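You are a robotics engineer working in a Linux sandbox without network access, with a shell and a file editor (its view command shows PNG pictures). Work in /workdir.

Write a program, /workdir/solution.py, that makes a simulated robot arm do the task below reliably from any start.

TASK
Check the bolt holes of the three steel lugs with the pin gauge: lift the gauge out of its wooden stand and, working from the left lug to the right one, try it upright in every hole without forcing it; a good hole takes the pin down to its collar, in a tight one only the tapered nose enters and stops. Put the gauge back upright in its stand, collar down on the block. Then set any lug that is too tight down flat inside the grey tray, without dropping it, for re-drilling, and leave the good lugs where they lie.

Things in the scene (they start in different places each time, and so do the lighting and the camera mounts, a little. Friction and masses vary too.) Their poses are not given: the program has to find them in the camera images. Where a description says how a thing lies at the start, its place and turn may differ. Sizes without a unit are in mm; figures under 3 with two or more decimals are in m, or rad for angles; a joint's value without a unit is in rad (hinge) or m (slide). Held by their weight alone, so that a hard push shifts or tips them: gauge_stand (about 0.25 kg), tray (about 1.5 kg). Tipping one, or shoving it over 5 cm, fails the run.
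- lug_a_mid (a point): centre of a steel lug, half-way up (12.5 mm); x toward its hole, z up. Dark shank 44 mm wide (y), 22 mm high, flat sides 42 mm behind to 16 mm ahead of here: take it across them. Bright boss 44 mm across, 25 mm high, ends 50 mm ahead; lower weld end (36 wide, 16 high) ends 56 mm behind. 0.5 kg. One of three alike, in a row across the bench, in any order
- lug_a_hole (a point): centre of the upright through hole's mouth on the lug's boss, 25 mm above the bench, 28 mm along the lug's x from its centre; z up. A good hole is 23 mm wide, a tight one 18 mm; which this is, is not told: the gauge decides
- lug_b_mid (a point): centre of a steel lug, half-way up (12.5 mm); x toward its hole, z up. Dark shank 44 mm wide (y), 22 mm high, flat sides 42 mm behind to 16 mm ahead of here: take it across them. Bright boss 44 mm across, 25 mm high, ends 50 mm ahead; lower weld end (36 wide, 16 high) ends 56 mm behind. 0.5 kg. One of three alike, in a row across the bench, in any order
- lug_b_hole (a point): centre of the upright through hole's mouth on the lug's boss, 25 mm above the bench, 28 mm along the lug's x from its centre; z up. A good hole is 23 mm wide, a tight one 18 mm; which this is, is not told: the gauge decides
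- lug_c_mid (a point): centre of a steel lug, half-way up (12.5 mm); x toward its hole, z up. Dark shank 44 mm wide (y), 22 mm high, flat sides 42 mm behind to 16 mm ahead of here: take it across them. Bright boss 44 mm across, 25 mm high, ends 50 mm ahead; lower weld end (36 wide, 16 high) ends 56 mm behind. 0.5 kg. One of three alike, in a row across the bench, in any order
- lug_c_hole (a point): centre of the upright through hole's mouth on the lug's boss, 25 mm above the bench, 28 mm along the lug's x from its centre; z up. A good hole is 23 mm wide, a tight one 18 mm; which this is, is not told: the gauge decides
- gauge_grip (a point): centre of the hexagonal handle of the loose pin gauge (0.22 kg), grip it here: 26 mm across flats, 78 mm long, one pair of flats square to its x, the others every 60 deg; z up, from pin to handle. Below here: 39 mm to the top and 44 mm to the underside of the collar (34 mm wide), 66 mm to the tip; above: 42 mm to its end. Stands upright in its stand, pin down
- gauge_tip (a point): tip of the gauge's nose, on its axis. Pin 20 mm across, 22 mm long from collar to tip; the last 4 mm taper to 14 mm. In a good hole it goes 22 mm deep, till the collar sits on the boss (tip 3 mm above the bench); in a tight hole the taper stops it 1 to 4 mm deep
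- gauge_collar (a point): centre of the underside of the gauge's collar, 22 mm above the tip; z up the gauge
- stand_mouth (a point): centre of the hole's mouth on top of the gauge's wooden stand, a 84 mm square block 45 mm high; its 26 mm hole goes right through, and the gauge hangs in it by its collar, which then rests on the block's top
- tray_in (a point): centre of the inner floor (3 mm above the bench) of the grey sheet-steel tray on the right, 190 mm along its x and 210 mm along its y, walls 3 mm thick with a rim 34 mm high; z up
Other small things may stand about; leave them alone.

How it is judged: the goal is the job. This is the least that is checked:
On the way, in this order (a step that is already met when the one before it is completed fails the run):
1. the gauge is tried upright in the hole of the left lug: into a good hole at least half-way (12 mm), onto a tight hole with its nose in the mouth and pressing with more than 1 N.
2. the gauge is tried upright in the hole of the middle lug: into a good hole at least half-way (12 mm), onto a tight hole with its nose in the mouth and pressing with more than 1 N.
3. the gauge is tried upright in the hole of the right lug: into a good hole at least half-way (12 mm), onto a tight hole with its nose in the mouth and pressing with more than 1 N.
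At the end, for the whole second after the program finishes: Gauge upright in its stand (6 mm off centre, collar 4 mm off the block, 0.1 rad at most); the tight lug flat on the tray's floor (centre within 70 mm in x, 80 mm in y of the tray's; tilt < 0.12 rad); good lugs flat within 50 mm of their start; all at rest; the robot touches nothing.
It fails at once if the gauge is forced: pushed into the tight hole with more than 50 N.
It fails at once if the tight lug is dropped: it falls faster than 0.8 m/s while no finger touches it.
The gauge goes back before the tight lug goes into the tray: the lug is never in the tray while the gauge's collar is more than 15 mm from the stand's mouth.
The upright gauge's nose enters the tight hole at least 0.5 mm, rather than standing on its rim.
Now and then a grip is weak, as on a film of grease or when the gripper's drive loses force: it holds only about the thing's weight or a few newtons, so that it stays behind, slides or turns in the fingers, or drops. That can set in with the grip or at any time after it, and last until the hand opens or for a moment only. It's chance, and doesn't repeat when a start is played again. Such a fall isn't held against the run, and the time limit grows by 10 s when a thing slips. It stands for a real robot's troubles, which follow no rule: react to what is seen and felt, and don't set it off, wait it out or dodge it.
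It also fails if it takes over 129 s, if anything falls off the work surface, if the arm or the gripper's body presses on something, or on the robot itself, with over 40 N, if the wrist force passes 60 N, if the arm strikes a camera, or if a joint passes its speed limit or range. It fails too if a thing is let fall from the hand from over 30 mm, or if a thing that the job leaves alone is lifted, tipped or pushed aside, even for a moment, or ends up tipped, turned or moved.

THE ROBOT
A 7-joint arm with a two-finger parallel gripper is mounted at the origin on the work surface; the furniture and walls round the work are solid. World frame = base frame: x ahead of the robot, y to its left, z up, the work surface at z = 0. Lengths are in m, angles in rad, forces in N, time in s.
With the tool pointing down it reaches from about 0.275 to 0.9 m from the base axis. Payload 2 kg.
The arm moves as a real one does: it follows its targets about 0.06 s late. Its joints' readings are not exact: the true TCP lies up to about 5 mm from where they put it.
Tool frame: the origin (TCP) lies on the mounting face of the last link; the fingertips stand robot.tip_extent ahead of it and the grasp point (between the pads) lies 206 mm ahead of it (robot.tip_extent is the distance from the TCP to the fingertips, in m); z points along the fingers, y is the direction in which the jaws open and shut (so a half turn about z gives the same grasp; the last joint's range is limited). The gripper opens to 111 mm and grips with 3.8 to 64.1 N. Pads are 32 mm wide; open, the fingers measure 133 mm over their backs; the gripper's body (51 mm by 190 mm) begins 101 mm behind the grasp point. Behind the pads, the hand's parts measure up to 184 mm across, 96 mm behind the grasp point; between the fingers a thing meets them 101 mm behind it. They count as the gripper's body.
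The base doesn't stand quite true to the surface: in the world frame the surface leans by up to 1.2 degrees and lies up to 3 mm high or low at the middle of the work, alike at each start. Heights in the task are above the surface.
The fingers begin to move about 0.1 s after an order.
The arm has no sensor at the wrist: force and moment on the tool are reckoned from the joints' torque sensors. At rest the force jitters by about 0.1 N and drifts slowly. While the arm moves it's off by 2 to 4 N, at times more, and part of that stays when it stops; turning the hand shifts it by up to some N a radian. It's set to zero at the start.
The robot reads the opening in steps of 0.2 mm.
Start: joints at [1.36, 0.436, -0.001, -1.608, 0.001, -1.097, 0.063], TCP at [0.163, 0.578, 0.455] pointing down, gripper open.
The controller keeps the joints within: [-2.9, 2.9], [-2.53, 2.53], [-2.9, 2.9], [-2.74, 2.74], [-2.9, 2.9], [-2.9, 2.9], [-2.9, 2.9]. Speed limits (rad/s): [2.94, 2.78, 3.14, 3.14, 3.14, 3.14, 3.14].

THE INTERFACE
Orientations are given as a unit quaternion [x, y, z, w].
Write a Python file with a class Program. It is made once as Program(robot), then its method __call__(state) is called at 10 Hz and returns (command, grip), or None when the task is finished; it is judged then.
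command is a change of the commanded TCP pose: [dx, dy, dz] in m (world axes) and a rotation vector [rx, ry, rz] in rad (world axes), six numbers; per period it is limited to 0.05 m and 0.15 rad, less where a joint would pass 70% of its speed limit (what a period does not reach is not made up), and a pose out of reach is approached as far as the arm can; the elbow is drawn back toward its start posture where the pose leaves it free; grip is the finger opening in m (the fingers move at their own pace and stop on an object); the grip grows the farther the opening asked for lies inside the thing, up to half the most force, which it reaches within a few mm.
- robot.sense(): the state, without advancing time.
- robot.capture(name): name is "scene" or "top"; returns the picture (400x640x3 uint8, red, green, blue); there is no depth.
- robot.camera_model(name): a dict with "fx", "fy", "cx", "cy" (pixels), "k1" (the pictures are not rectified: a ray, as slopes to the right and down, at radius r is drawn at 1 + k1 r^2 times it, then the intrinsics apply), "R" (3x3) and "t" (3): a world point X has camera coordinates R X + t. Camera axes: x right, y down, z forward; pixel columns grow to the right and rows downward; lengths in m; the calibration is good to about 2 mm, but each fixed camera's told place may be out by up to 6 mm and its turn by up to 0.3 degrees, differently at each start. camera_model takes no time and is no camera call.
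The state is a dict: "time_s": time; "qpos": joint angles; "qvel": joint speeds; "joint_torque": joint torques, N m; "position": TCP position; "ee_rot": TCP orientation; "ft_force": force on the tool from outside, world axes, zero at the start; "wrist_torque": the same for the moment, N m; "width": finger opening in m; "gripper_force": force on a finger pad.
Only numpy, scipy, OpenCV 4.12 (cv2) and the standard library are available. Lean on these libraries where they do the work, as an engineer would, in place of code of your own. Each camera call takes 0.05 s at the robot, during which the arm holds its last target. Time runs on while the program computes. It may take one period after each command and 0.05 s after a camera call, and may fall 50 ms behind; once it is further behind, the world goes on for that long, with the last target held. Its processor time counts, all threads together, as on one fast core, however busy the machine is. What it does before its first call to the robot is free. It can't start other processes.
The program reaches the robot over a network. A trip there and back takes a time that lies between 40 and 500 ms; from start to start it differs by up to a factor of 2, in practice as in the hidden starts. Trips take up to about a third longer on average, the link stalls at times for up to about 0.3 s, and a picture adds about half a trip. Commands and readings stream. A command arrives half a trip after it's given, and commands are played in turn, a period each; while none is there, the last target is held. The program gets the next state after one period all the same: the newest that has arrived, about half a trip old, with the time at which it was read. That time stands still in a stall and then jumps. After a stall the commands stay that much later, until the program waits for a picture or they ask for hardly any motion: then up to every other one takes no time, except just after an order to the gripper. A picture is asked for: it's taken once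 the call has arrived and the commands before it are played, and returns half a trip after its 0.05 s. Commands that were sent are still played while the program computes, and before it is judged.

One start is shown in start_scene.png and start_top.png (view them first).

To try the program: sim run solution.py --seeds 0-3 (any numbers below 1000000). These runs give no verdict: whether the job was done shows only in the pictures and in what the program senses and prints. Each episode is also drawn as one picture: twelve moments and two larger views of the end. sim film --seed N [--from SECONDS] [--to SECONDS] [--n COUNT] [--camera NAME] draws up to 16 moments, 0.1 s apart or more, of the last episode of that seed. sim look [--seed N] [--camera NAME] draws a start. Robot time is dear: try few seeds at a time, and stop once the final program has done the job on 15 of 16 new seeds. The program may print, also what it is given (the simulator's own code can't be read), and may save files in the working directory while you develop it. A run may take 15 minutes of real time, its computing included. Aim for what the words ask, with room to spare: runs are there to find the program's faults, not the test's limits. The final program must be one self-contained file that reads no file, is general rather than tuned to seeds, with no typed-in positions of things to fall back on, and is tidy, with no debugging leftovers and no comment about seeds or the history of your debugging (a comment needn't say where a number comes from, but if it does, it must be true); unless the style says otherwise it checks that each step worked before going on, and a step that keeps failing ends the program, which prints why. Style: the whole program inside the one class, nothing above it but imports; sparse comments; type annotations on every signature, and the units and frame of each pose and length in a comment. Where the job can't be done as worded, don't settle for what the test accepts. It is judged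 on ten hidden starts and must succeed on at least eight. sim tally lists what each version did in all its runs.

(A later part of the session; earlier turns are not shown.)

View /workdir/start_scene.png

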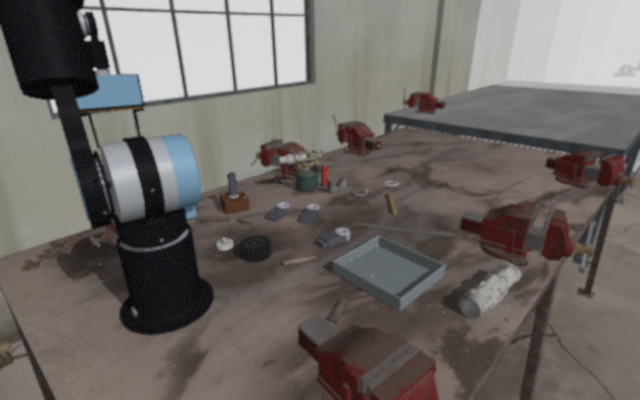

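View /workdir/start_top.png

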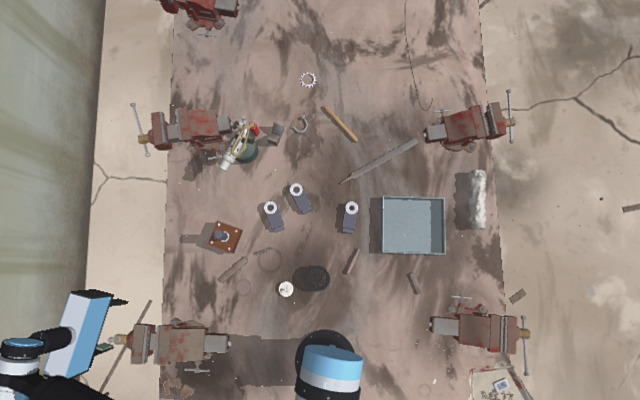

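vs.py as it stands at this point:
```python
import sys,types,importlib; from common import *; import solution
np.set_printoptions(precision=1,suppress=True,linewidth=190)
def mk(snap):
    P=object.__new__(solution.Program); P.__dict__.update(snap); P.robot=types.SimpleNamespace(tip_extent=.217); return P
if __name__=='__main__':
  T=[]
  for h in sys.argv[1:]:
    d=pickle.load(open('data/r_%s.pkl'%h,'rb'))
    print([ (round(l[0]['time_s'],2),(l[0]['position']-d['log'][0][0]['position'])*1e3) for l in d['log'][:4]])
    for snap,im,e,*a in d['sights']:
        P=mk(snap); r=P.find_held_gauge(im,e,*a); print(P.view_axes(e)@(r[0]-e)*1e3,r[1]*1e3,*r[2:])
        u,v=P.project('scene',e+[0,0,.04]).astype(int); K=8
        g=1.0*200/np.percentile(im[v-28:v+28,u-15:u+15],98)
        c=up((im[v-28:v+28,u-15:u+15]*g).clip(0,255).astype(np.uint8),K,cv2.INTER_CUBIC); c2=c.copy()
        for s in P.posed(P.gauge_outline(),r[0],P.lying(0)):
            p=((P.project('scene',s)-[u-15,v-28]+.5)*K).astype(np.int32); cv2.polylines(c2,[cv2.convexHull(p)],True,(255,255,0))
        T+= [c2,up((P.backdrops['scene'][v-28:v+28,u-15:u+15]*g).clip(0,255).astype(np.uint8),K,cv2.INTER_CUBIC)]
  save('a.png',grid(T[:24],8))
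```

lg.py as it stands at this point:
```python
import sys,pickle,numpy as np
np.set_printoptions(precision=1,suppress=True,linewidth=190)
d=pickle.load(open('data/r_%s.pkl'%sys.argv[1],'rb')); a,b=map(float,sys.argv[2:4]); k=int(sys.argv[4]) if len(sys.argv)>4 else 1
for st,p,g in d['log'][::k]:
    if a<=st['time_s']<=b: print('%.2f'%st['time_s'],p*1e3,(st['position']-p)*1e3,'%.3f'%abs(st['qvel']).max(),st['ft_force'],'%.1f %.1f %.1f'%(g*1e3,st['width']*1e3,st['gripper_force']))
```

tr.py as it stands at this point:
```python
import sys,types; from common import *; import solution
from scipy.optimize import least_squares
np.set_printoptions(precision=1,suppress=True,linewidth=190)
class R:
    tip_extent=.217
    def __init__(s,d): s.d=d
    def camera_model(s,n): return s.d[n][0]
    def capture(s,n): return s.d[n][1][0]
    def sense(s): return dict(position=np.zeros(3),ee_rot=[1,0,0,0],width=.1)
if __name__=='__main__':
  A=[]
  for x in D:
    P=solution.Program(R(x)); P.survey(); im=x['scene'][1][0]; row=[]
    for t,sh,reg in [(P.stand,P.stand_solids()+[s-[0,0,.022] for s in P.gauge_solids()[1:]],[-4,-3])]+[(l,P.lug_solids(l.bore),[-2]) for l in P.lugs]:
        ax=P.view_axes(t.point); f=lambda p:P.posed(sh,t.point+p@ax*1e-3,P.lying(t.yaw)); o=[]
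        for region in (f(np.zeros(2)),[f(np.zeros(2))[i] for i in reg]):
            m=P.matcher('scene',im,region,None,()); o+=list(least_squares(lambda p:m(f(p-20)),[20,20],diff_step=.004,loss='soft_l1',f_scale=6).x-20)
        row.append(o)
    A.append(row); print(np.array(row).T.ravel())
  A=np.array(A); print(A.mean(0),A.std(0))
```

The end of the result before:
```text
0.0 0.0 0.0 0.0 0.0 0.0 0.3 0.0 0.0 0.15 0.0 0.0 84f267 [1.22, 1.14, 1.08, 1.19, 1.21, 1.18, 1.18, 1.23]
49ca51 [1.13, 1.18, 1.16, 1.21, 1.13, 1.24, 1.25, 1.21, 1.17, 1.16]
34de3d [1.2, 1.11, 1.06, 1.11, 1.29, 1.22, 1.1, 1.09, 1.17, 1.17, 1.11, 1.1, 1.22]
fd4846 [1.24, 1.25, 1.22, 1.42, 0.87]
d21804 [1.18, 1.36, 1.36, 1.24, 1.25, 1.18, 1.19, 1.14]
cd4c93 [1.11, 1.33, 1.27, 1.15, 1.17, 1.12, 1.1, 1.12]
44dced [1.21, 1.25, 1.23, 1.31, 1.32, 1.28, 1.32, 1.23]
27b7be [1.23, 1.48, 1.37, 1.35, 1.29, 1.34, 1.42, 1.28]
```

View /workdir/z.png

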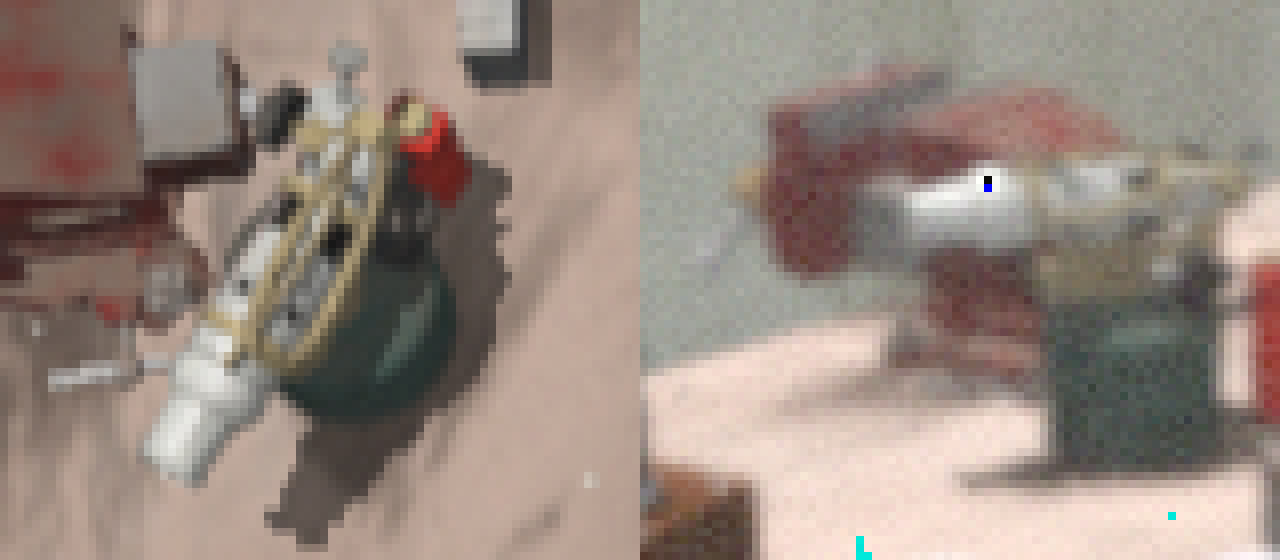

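```bash
cd /workdir; sim run dev.py --seeds 8-13 | grep -v -e 'sight miss' -e drawn -e 'lug scores' | cut -c1-150
```

```text
seed 8: ran (61.7 s, 0.93 s of it while the program computed)
  peaks (forces smoothed over 0.04 s; joint_speed as a share of its limit): {'wrist_N': 21.77, 'joint_speed': 0.22}
  printed:
    id bd63ef
    plane [ 0.3 -1.7  8.7] stand [468.5 383.2  47.7] bores [24.  23.4 18.3]
      5.6 clamp 27.0 32.0
     15.1 contact tip z 2.5  b [-0.6  0.9  0. ] h [ -0.1   0.  272. ] lat [2.8 2.9]
    Lug 1 from the left is good
     23.9 contact tip z 2.3  b [-0.3  0.4 -0.1] h [  0.1   0.  271.5] lat [1.5 2.8]
    Lug 2 from the left is good
     30.1 contact tip z 23.7  b [-0.2  0.3 -0.1] h [ -0.1   0.  271.2] lat [2. 2.]
     33.1 contact tip z 20.9  b [-0.2  0.3 -0.1] h [ -0.1   0.  271.2] lat [4.1 3.2]
    The gauge stops 0.6 mm deep
     35.8 contact tip z 25.2  b [-0.2  0.3 -0.2] h [ -0.4   0.  271. ] lat [1.5 2.8]
    The gauge stops -0.2 mm deep
     38.1 contact tip z 24.2  b [-0.2  0.3 -0.2] h [ -0.4   0.  271. ] lat [1.9 1.9]
    The gauge stops 0.8 mm deep
     40.2 contact tip z 25.2  b [-0.2  0.3 -0.2] h [ -0.4   0.  271. ] lat [2.1 1. ]
    The gauge stops -0.2 mm deep
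     42.4 contact tip z 24.6  b [-0.2  0.3 -0.2] h [ -0.4   0.  271. ] lat [2.2 1.4]
    The gauge stops 0.4 mm deep
     44.8 contact tip z 24.9  b [-0.2  0.3 -0.2] h [ -0.4   0.  271. ] lat [1.2 2.7]
    The gauge stops 0.1 mm deep
     47.0 contact tip z 25.0  b [-0.2  0.3 -0.2] h [ -0.4   0.  271. ] lat [3.2 3.6]
    The gauge stops -0.0 mm deep
     49.2 contact tip z 25.3  b [-0.2  0.3 -0.2] h [ -0.4   0.  271. ] lat [2.1 2.9]
    The gauge stops -0.3 mm deep
     51.4 contact tip z 24.9  b [-0.2  0.3 -0.2] h [ -0.4   0.  271. ] lat [1.6 1.9]
    The gauge stops 0.2 mm deep
     53.4 contact tip z 25.3  b [-0.2  0.3 -0.2] h [ -0.4   0.  271. ] lat [3.  2.7]
    The gauge stops -0.3 mm deep
     55.7 contact tip z 24.8  b [-0.2  0.3 -0.2] h [ -0.4   0.  271. ] lat [2.4 2.3]
    The gauge stops 0.2 mm deep
     57.7 contact tip z 25.1  b [-0.2  0.3 -0.2] h [ -0.4   0.  271. ] lat [2.8 2.2]
    The gauge stops -0.1 mm deep
     59.7 contact tip z 25.1  b [-0.2  0.3 -0.2] h [ -0.4   0.  271. ] lat [2.1 1.4]
    The gauge stops -0.2 mm deep
    Stopped: the gauge's nose does not find the hole
    q range [-0.2  0.4 -0.2 -2.   0.  -1.1 -0.9] [ 1.4  0.6 -0.  -1.6  0.1 -0.6  0.1]
seed 9: ran (69.78 s, 1.39 s of it while the program computed)
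  peaks (forces smoothed over 0.04 s; joint_speed as a share of its limit): {'wrist_N': 24.09, 'joint_speed': 0.29}
  printed:
    id e0ccd8
    plane [ 0.1  8.6 19. ] stand [565.3 278.8  48.9] bores [24.  19.5 23.6]
      6.0 clamp 25.8 32.0
     15.3 contact tip z 3.7  b [ 0.7 -2.  -0. ] h [  0.1  -0.1 272. ] lat [1.6 2.3]
    Lug 1 from the left is good
     21.9 contact tip z 22.8  b [ 1.  -3.1 -0. ] h [  0.6  -0.1 272.3] lat [2.4 2.8]
     25.2 contact tip z 22.0  b [ 1.  -3.1 -0. ] h [  0.6  -0.1 272.3] lat [2.  2.8]
    The gauge stops 2.2 mm deep
    Lug 2 from the left is tight
     35.6 contact tip z 4.3  b [ 1.  -3.5 -0. ] h [  0.8  -0.1 272.3] lat [3.3 1.6]
    Lug 3 from the left is good
     46.3 contact tip z 23.1  b [ 1.1 -3.8  0. ] h [  1.1  -0.1 272.4] lat [1.5 1.6]
     48.0 confirm [-1.6  3.3] 2.9
    lean 0.0
     48.0 straddle 0.08199999999999999 [18.8 25. ]
     52.8 clamp 43.8 32.0
     61.8 contact tip z -46.2  b [ 1.1 -3.8  0. ] h [  1.1  -0.1 272.4] lat [2.1 2.4]
       lugs moved [  1.6 408.1   1.9]
    Done: 1 of 3 lugs set aside
    q range [-0.5  0.1 -0.2 -2.2 -0.2 -1.1 -0.6] [ 1.4  0.8  0.4 -1.5  0.2 -0.4  0.2]
seed 10: ran (74.36 s, 0.92 s of it while the program computed)
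  peaks (forces smoothed over 0.04 s; joint_speed as a share of its limit): {'wrist_N': 22.33, 'joint_speed': 0.23}
  printed:
    id ba11ca
    plane [ 0.6  2.3 19.1] stand [537.  309.6  49.4] bores [25.9 19.9 24.1]
      6.0 clamp 25.8 31.9
     15.8 contact tip z 3.5  b [ 1.1 -1.4  0.1] h [ -0.4  -0.1 272.7] lat [1.9 2.1]
    Recovering: the gauge has moved 7 mm in the hand
     29.6 contact tip z 22.0  b [ 1.7 -1.5  0.2] h [ -0.3  -0.2 273.6] lat [2.2 2. ]
     32.2 clamp 25.8 31.9
    Recovering: the gauge has moved 57 mm in the hand
     48.2 contact tip z 21.0  b [ 2.4 -1.   0.3] h [  0.5  -0.1 274.3] lat [3.2 1.5]
     51.0 clamp 25.8 31.9
    Recovering: the gauge has moved 58 mm in the hand
     66.5 contact tip z 21.5  b [ 2.9 -0.7  0.4] h [  0.5   0.  273.8] lat [1.6 2.1]
     69.1 clamp 25.8 32.0
    Recovering: the gauge has moved 57 mm in the hand
    Stopped: the gauge keeps slipping
    q range [ 0.3  0.4 -0.2 -1.8  0.  -1.1 -0.4] [ 1.4  0.7  0.  -1.6  0.1 -0.7  0.1]
seed 11: stopped at 86.02 s: the force at the wrist passed 60 N (86.02 s, 1.43 s of it while the program computed)
  peaks (forces smoothed over 0.04 s; joint_speed as a share of its limit): {'wrist_N': 60.17, 'joint_speed': 0.31}
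  printed:
    id 87d1d3
    plane [-0.6  1.   5.2] stand [437.7 346.3  45.9] bores [23.6 23.2 18.1]
      5.7 clamp 26.4 31.4
     16.0 contact tip z 1.9  b [ 0.5 -1.8 -0.2] h [  0.8  -0.1 270.7] lat [1.8 1.9]
    Lug 1 from the left is good
     24.8 contact tip z 3.5  b [ 0.7 -2.4 -0.4] h [  0.7  -0.1 269.7] lat [1.6 1.4]
    Lug 2 from the left is good
     31.3 contact tip z 24.7  b [ 0.8 -2.8 -0.3] h [  0.7  -0.1 270. ] lat [3.3 2.9]
     34.5 contact tip z 21.7  b [ 0.8 -2.8 -0.3] h [  0.7  -0.1 270. ] lat [1.8 2.6]
    The gauge stops 0.1 mm deep
     37.4 contact tip z 25.3  b [ 0.8 -2.7 -0.3] h [  0.6  -0.1 269.9] lat [1.4 1.2]
    The gauge stops -0.3 mm deep
     40.4 contact tip z 22.9  b [ 0.8 -2.7 -0.3] h [  0.6  -0.1 269.9] lat [2.1 2.2]
    The gauge stops 2.2 mm deep
    Lug 3 from the left is tight
     51.0 contact tip z 23.6  b [ 0.9 -3.1 -0.3] h [  1.1  -0.1 269.9] lat [1.9 2.2]
     52.8 confirm [0.7 2.1] 9.0
    lean 0.0
     52.8 straddle 0.07399999999999998 [13.2 34. ]
     58.6 clamp 44.6 31.3
     65.9 contact tip z -43.9  b [ 0.9 -3.1 -0.3] h [  1.1  -0.1 269.9] lat [3.1 3.7]
       lugs moved [  1.5   1.5 174.1]
    lean 0.0
     71.3 straddle 0.062 [ 8.4 34. ]
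seed 12: ran (74.53 s, 1.52 s of it while the program computed)
  peaks (forces smoothed over 0.04 s; joint_speed as a share of its limit): {'wrist_N': 31.45, 'joint_speed': 0.3}
  printed:
    id c791b1
    plane [-0.6 13.2  8.1] stand [482.6 277.8  45.8] bores [25.1 18.7 23.5]
      6.3 clamp 25.8 32.0
     16.8 contact tip z 1.6  b [ 0.8 -1.3  0. ] h [ -0.1  -0.  272.3] lat [2.3 1.7]
    Lug 1 from the left is good
     24.8 contact tip z 21.3  b [ 1.  -1.5 -0. ] h [ -0.7  -0.1 271.8] lat [2.7 2.1]
     28.4 contact tip z 20.9  b [ 1.  -1.5 -0. ] h [ -0.7  -0.1 271.8] lat [2.  3.5]
    The gauge stops 2.4 mm deep
    Lug 2 from the left is tight
     39.3 contact tip z 3.0  b [ 1.1 -1.6 -0.1] h [ -1.3  -0.1 271.1] lat [2.  2.2]
    Lug 3 from the left is good
     50.3 contact tip z 23.2  b [ 1.1 -1.5 -0.1] h [ -1.5  -0.1 271.1] lat [1.7 2. ]
     52.0 confirm [0.2 2.3] 7.0
    lean 0.0
     52.0 straddle 0.08199999999999999 [18.9 25. ]
     57.8 clamp 44.0 32.0
     66.5 contact tip z -45.3  b [ 1.1 -1.5 -0.1] h [ -1.5  -0.1 271.1] lat [3.4 2.2]
       lugs moved [  2.9 290.8   1.9]
    Done: 1 of 3 lugs set aside
    q range [-0.6  0.  -0.3 -2.3 -0.2 -1.1 -0.8] [ 1.4  0.7  0.5 -1.6  0.2 -0.5  0.6]
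seed 13: ran (76.89 s, 1.49 s of it while the program computed)
  peaks (forces smoothed over 0.04 s; joint_speed as a share of its limit): {'wrist_N': 29.11, 'joint_speed': 0.3}
  printed:
    id b6c853
    plane [-0.1  9.7 12.6] stand [489.5 324.9  47. ] bores [24.9 18.8 23.5]
      6.2 clamp 27.4 32.0
     17.1 contact tip z 3.5  b [ 1.3 -1.2  0. ] h [  0.1  -0.1 272.3] lat [2.3 1.7]
    Lug 1 from the left is good
     25.8 contact tip z 22.5  b [ 1.6 -1.6  0. ] h [  0.7  -0.1 272.1] lat [3.1 2.6]
     29.6 contact tip z 21.8  b [ 1.6 -1.6  0. ] h [  0.7  -0.1 272.1] lat [3.5 2.1]
    The gauge stops 2.3 mm deep
    Lug 2 from the left is tight
     40.9 contact tip z 3.3  b [ 1.6 -1.7  0. ] h [  0.8  -0.1 272. ] lat [2.4 1.9]
    Lug 3 from the left is good
     51.7 contact tip z 23.3  b [ 1.7 -1.7  0. ] h [  0.9  -0.1 272.1] lat [2.7 2.8]
     53.5 confirm [0.4 1.7] 4.2
    lean 0.0
     53.5 straddle 0.08199999999999999 [18.9 25. ]
     59.5 clamp 44.0 32.0
     68.7 contact tip z -46.0  b [ 1.7 -1.7  0. ] h [  0.9  -0.1 272.1] lat [3.8 3.5]
       lugs moved [  1.3 332.1   1.3]
    Done: 1 of 3 lugs set aside
    q range [-0.6  0.  -0.4 -2.3 -0.2 -1.1 -0.9] [ 1.4  0.8  0.5 -1.6  0.3 -0.4  0.4]
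6 run
```

```bash
cd /workdir; python3 vs.py ba11ca; cp a.png b.png; python3 vs.py bd63ef 87d1d3; python3 lg.py 87d1d3 56 67 4;  python3 lg.py bd63ef 28 31 1; ls pics | tail -8
```

View /workdir/b.png

View /workdir/a.png

```text
[(0.0, array([0., 0., 0.])), (1.82, array([ 0., -0.,  0.])), (1.95, array([0., 0., 0.])), (2.05, array([0., 0., 0.]))]
[-1.9 -0.8] [0.9 1.5]
[-0.1 -0.8] [0.7 1.2]
[ -6.9 -56.8] [1.9 2.7]
[-1.7 -0.5] [0.6 1.2]
[ 1.3 -0.2] [0.8 1.4]
[ 1.3 -0.9] [0.8 1.4]
[ -5.8 -57.4] [1.8 2.7]
[-1.9 -0.1] [0.6 1.2]
[ 1.4 -1.7] [0.9 1.5]
[ 1.2 -1.2] [0.8 1.4]
[ -4.5 -58.1] [1.8 2.7]
[-1.8  0. ] [0.7 1.2]
[ 1.4 -1.3] [0.8 1.4]
[ 0.5 -0.2] [0.9 1.4]
[ -4.6 -56.7] [1.8 2.9]
[(0.0, array([0., 0., 0.])), (1.77, array([ 0.,  0., -0.])), (1.89, array([0., 0., 0.])), (2.0, array([ 0.2, -0. ,  0. ]))]
[ 2.1 -0.9] [0.8 1.6]
[-1.  1.] [0.6 1.2]
[-0.5  0.7] [0.6 1.2]
[-0.5  0.9] [0.6 1.2]
[-0.9  0.9] [0.6 1.2]
[ 0.1 -0.7] [0.6 1.1]
[(0.0, array([0., 0., 0.])), (1.86, array([0., 0., 0.])), (1.97, array([0., 0., 0.])), (2.02, array([0., 0., 0.]))]
[-0.3  4.1] [0.9 1.5]
[-0.5  3.8] [0.6 1.3]
[-1.1  2.2] [0.6 1.3]
[-0.2 -0.2] [0.9 1.3]
[-1.2  1.5] [0.9 1.3]
[-1.  -1.7] [0.8 1.3]
[ 0.6 -0.2] [0.7 1.3]
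[-1.1  2.1] [1.  1.5]
56.38 [ 470.7 -178.1  238.1] [-0.  -0.2 80.4] 0.307 [-2.9  3.6  1.3] 74.0 74.0 0.0
56.79 [ 470.7 -178.1  218. ] [-0.2 -0.2 43.6] 0.285 [-1.6  2.8  2.3] 74.0 74.0 0.0
57.21 [ 470.7 -178.1  218. ] [-0.1 -0.1  5. ] 0.106 [-0.6  4.5 -0.6] 74.0 74.0 0.0
57.57 [ 470.7 -178.1  218. ] [ 0.  -0.   0.1] 0.028 [-3.   2.9  1.7] 30.0 74.0 0.0
57.98 [ 470.7 -178.1  218. ] [ 0.  -0.1  0.4] 0.023 [-2.3  4.3  0.6] 30.0 74.0 0.0
58.40 [ 470.7 -178.1  218. ] [ 0.  -0.1  0.4] 0.020 [-1.3  3.5 -0.9] 30.0 44.6 31.3
58.79 [ 470.7 -178.1  230.4] [  0.   -0.1 -12. ] 0.017 [-1.   3.2 -2.4] 30.0 44.6 31.3
59.20 [ 470.7 -178.1  265.7] [ -0.2  -0.1 -46.2] 0.063 [-0.9  0.8 -5.3] 30.0 44.6 31.2
59.61 [ 471.5 -181.1  278. ] [ -0.8   2.8 -28.3] 0.202 [-1.7  2.7 -5.5] 30.0 44.6 31.2
59.98 [ 486.2 -243.2  277.3] [-15.3  65.1  -0.4] 0.077 [-2.3  3.4 -4.3] 30.0 44.6 31.2
60.40 [ 506.2 -328.1  276.3] [-29.  125.5   2.5] 0.455 [-1.3  3.8 -5.7] 30.0 44.6 31.3
60.78 [ 512.3 -353.9  274.7] [-16.8  68.3   2.8] 0.573 [-2.8  1.9 -4.5] 30.0 44.6 31.3
61.20 [ 512.3 -353.9  249.6] [-1.9  0.9 26.3] 0.139 [-2.9 -0.1 -4.1] 30.0 44.6 31.2
61.57 [ 512.3 -353.9  231. ] [ 1.3  0.9 37.8] 0.114 [-2.4  3.1 -4.5] 30.0 44.6 31.3
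61.98 [ 512.3 -353.9  231. ] [-0.1  0.   6.4] 0.101 [-3.5  0.3 -5.6] 30.0 44.6 31.2
62.36 [ 512.3 -353.9  229.4] [-0.1  0.   1.7] 0.008 [-2.3  3.1 -4.8] 30.0 44.6 31.2
62.75 [ 512.3 -353.9  228.7] [-0.2  0.   2.6] 0.006 [-0.8  3.1 -5.9] 30.0 44.6 31.2
63.21 [ 512.3 -353.9  226.9] [-0.1 -0.1  2.1] 0.005 [-2.2  1.9 -5.6] 30.0 44.6 31.2
63.58 [ 512.3 -353.9  226.3] [ 0.1 -0.1  2.4] 0.015 [-1.9  2.2 -5.6] 30.0 44.6 31.2
63.98 [ 512.3 -353.9  224.5] [-0.  -0.1  2.4] 0.008 [-2.2  1.4 -4.7] 30.0 44.6 31.2
64.39 [ 512.3 -353.9  222.5] [ 0.  -0.1  2.4] 0.009 [-1.3  1.7 -5.5] 30.0 44.6 31.2
64.78 [ 512.3 -353.9  221.5] [ 0.1 -0.1  2.4] 0.015 [-3.2  2.7 -5. ] 30.0 44.6 31.2
65.18 [ 512.3 -353.9  220.1] [ 0.  -0.1  2.4] 0.010 [-3.2  1.4 -5.9] 30.0 44.6 31.2
65.58 [ 512.3 -353.9  218. ] [ 0.1 -0.1  2.4] 0.003 [-2.2  0.4 -4.7] 30.0 44.6 31.2
65.99 [ 512.3 -353.9  218.6] [ 0.3 -0.4  1.3] 0.005 [-4.1  3.6 13.1] 30.0 44.6 31.3
66.39 [ 512.3 -353.9  219.4] [ 0.3 -0.5  0.6] 0.002 [-4.4  3.3 10.6] 62.0 44.6 31.3
66.78 [ 512.3 -353.9  219.4] [ 0.3 -0.5  0.6] 0.006 [-3.6  1.   1.3] 62.0 51.0 0.0
28.02 [ 494.4 -165.4  297.1] [ 0.2 -0.5 35. ] 0.105 [-2.4  4.6 -1.7] 13.0 27.0 32.0
28.10 [ 494.4 -165.4  294.6] [ 0.4 -0.6 33.4] 0.172 [-1.9  4.3 -1.7] 13.0 27.0 32.0
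28.21 [ 494.4 -165.4  294.6] [ 0.1 -0.5 22.5] 0.217 [-2.7  5.1 -0.2] 13.0 27.0 32.0
28.29 [ 494.4 -165.4  294.6] [-0.1 -0.3 13. ] 0.208 [-1.9  5.3 -1.8] 13.0 27.0 32.0
28.40 [ 494.4 -165.4  294.6] [-0.3 -0.2  3.2] 0.141 [-2.2  5.3 -2.6] 13.0 27.0 32.0
28.51 [ 494.4 -165.4  294.6] [-0.2 -0.1 -0.9] 0.040 [-1.8  4.2 -2.7] 13.0 27.0 32.0
28.57 [ 494.4 -165.4  294.6] [-0.1 -0.2 -1. ] 0.007 [-1.8  4.5 -2.4] 13.0 27.0 32.0
28.72 [ 494.4 -165.4  293.8] [-0.  -0.1  0.9] 0.014 [-2.   5.6 -2. ] 13.0 27.0 32.0
28.80 [ 494.4 -165.4  293. ] [ 0. -0.  2.] 0.006 [-3.2  4.5 -2.7] 13.0 27.0 32.0
28.90 [ 494.4 -165.4  292.7] [0.1 0.  2.4] 0.004 [-3.2  4.5 -2.5] 13.0 27.0 32.0
29.02 [ 494.4 -165.4  292.7] [ 0.1 -0.   2.4] 0.007 [-3.1  4.8 -2.4] 13.0 27.0 32.0
29.12 [ 494.4 -165.4  292.5] [ 0.2 -0.1  2.4] 0.020 [-3.2  4.1 -2.1] 13.0 27.0 32.0
29.21 [ 494.4 -165.4  292.2] [ 0.1 -0.1  2.4] 0.015 [-3.   4.2 -2.4] 13.0 27.0 32.0
29.28 [ 494.4 -165.4  291.6] [ 0.1 -0.1  2.4] 0.012 [-2.5  4.5 -2.3] 13.0 27.0 32.0
29.41 [ 494.4 -165.4  291. ] [ 0.  -0.1  2.4] 0.005 [-2.1  4.4 -3.1] 13.0 27.0 32.0
29.50 [ 494.4 -165.4  290.8] [ 0.  -0.1  2.4] 0.005 [-2.9  4.2 -2.9] 13.0 27.0 32.0
29.61 [ 494.4 -165.4  290.4] [ 0.  -0.1  2.4] 0.010 [-2.4  3.6 -2.3] 13.0 27.0 32.0
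29.72 [ 494.4 -165.4  289.8] [ 0.  -0.1  2.4] 0.013 [-2.3  4.4 -2.1] 13.0 27.0 32.0
29.77 [ 494.4 -165.4  289.5] [ 0.1 -0.1  2.4] 0.009 [-2.8  5.1  1.2] 13.0 27.0 32.0
29.88 [ 494.4 -165.4  289.2] [ 0.1 -0.2  2.4] 0.003 [-3.7  4.5  5.4] 13.0 27.0 32.0
30.00 [ 494.4 -165.4  289.1] [ 0.2 -0.2  2.4] 0.006 [-3.8  4.5  6.7] 13.0 27.0 32.0
30.12 [ 494.4 -165.4  290.5] [ 0.3 -0.3  0.7] 0.008 [-4.6  4.6 12.8] 13.0 27.0 32.0
30.22 [ 494.4 -165.4  293.8] [ 0.3 -0.4 -2.8] 0.004 [-4.7  5.  15.3] 13.0 27.0 32.0
30.29 [ 494.4 -165.4  297.2] [ 0.3 -0.4 -6.2] 0.002 [-4.9  5.2 16.7] 13.0 27.0 32.0
30.42 [ 494.4 -165.4  298.5] [ 0.1 -0.4 -8. ] 0.025 [-3.3  3.5 -1.3] 13.0 27.0 32.0
30.50 [ 492.5 -164.8  298.6] [ 1.8 -0.8 -8.3] 0.006 [-1.9  3.8  0.9] 13.0 27.0 32.0
30.58 [ 487.1 -163.3  298.6] [ 6.9 -2.2 -7.6] 0.081 [-0.6  4.8 -2.2] 13.0 27.0 32.0
30.72 [ 479.4 -161.1  298.6] [14.4 -4.3 -2.9] 0.068 [-2.2  3.6 -2.2] 13.0 27.0 32.0
30.79 [ 470.8 -158.7  298.7] [23.3 -6.9 -0.4] 0.041 [-2.1  4.6 -2.5] 13.0 27.0 32.0
30.92 [ 463.1 -156.5  298.7] [30.2 -8.7  0.8] 0.068 [-1.3  4.1 -3.2] 13.0 27.0 32.0
film_39_8.png
film_39_9.png
look_1.png
look_2.png
part_0_6.png
part_1_2.png
part_2_2.png
part_3_3.png
```

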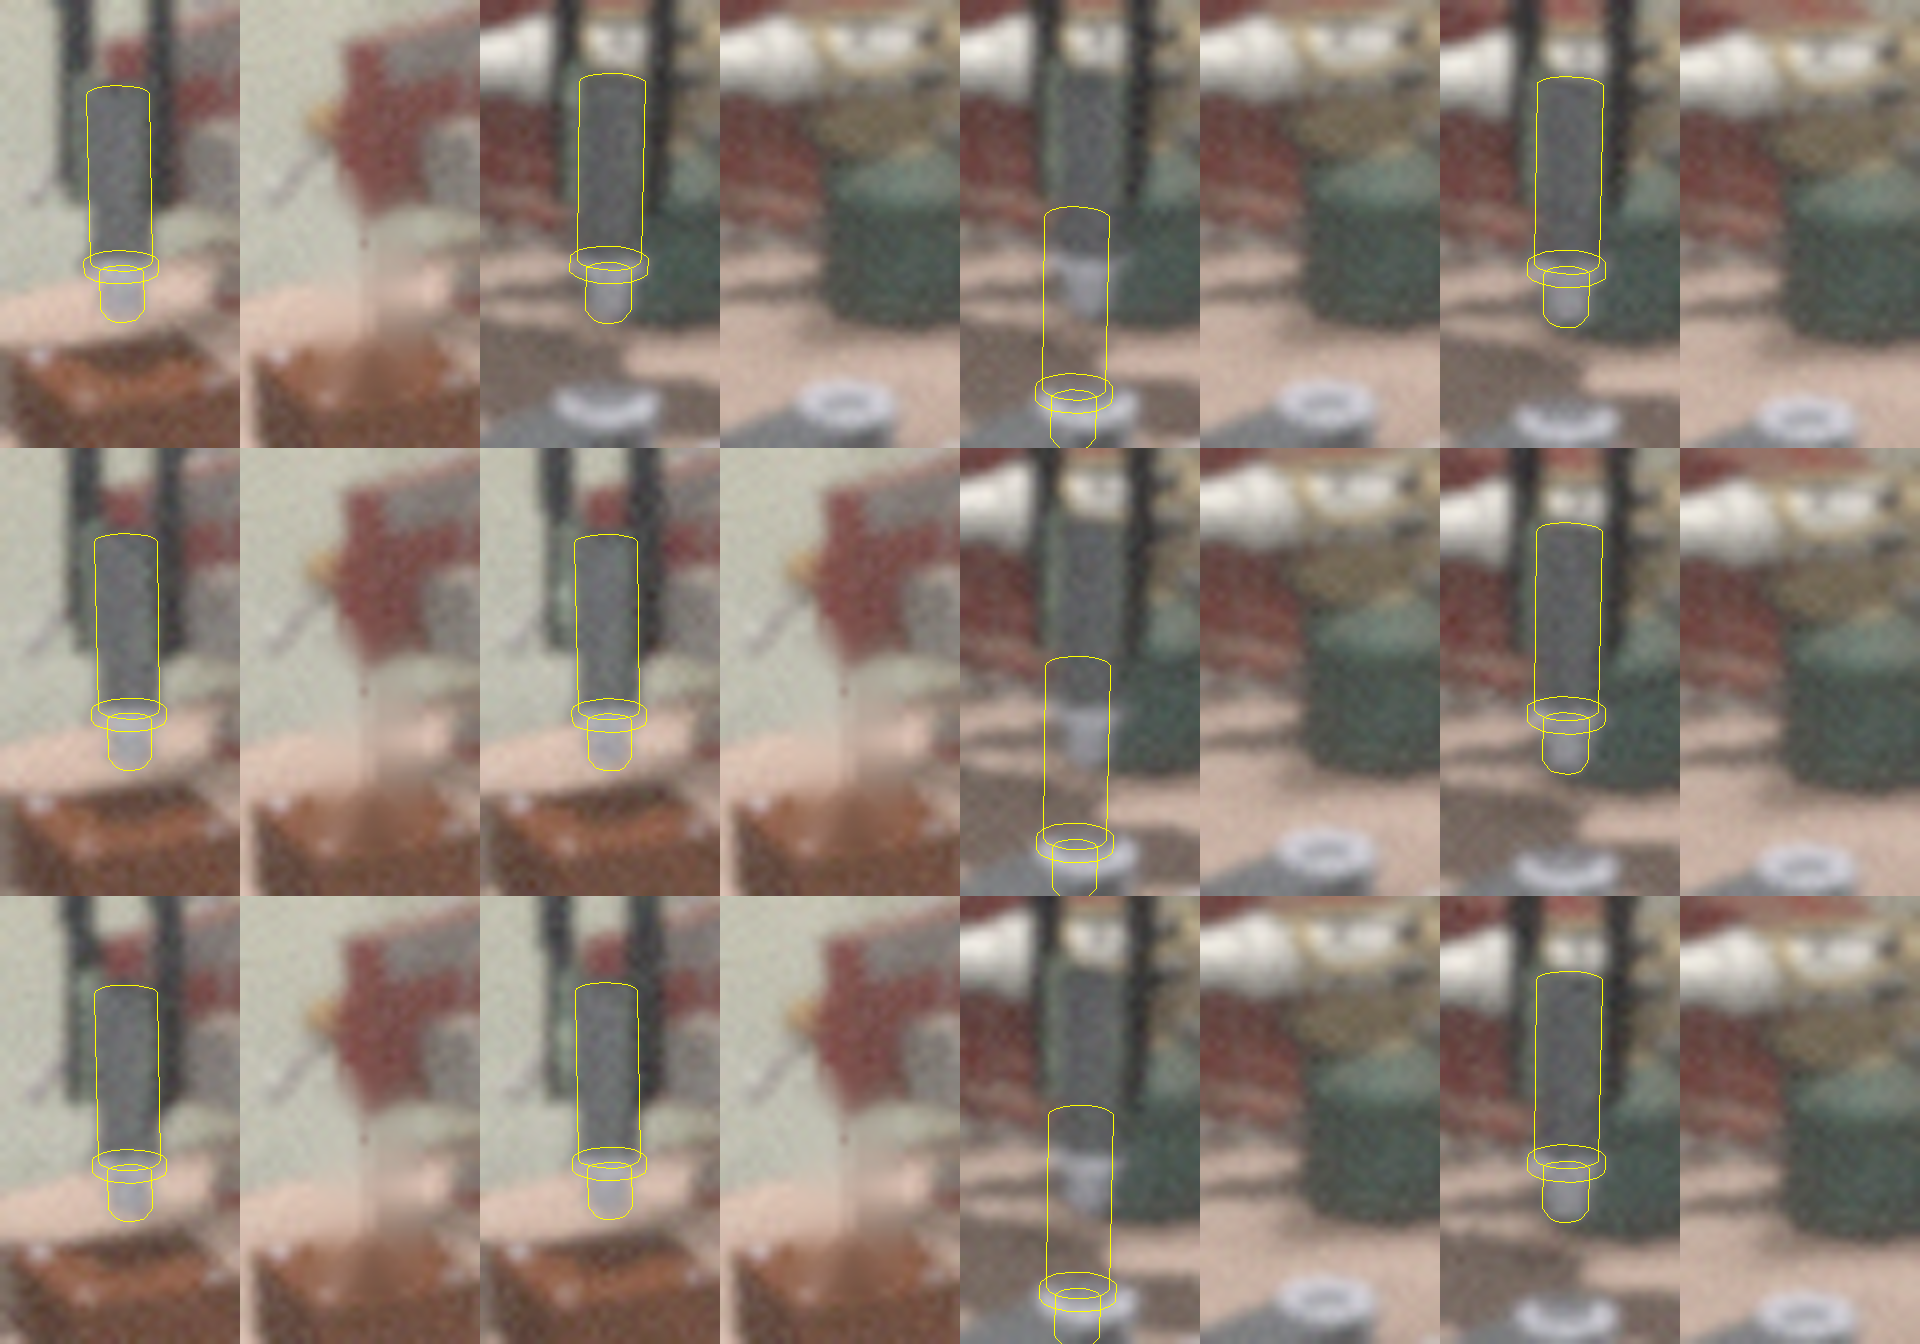

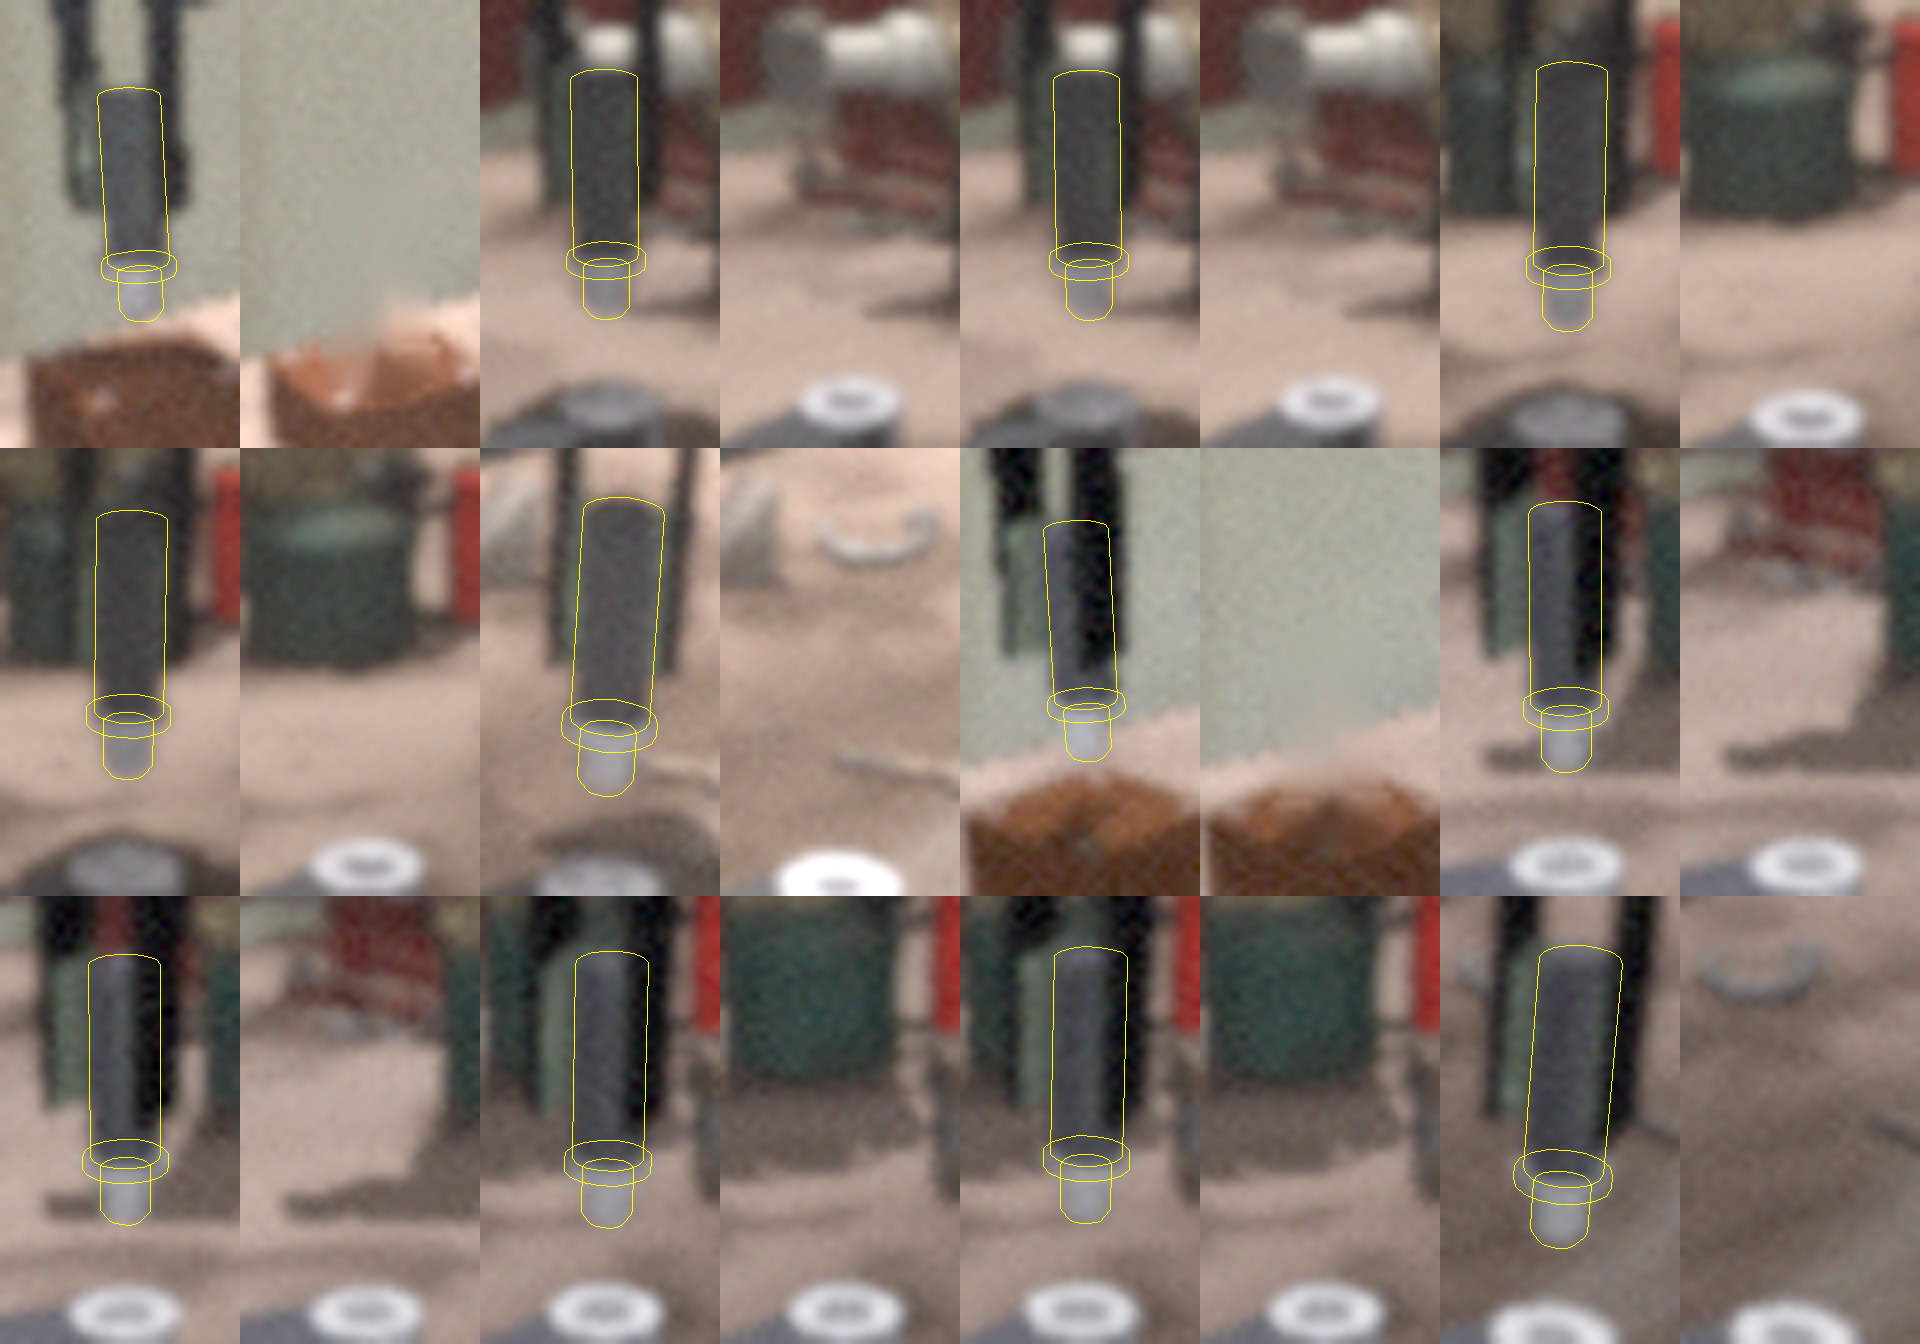

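```bash
cd /workdir; cat > tt.py <<'E'
from vs import *; from tr import R
T=[]
for h in sys.argv[1:]:
    d=pickle.load(open('data/r_%s.pkl'%h,'rb'))
    P=solution.Program(R({n:(d['told'][n],[[p[2] for p in d['pics'] if p[1]==n][0]]) for n in d['told']})); P.survey()
    im=[p[2] for p in d['pics'] if p[1]=='top'][-1]; c=up(im[140:290,330:480],4,2)
    pts=P.posed([P.block((-.098,.098),.108,(.031,))],P.tray.point,P.lying(P.tray.yaw))[0]
    cv2.polylines(c,[cv2.convexHull(((P.project('top',pts)-[330,140]+.5)*4).astype(np.int32))],True,(255,0,0)); T.append(c)
save('a.png',grid(T,3))
E
python3 tt.py 87d1d3 c791b1 b6c853 e0ccd8 cd4c93 d21804
```

View /workdir/a.png

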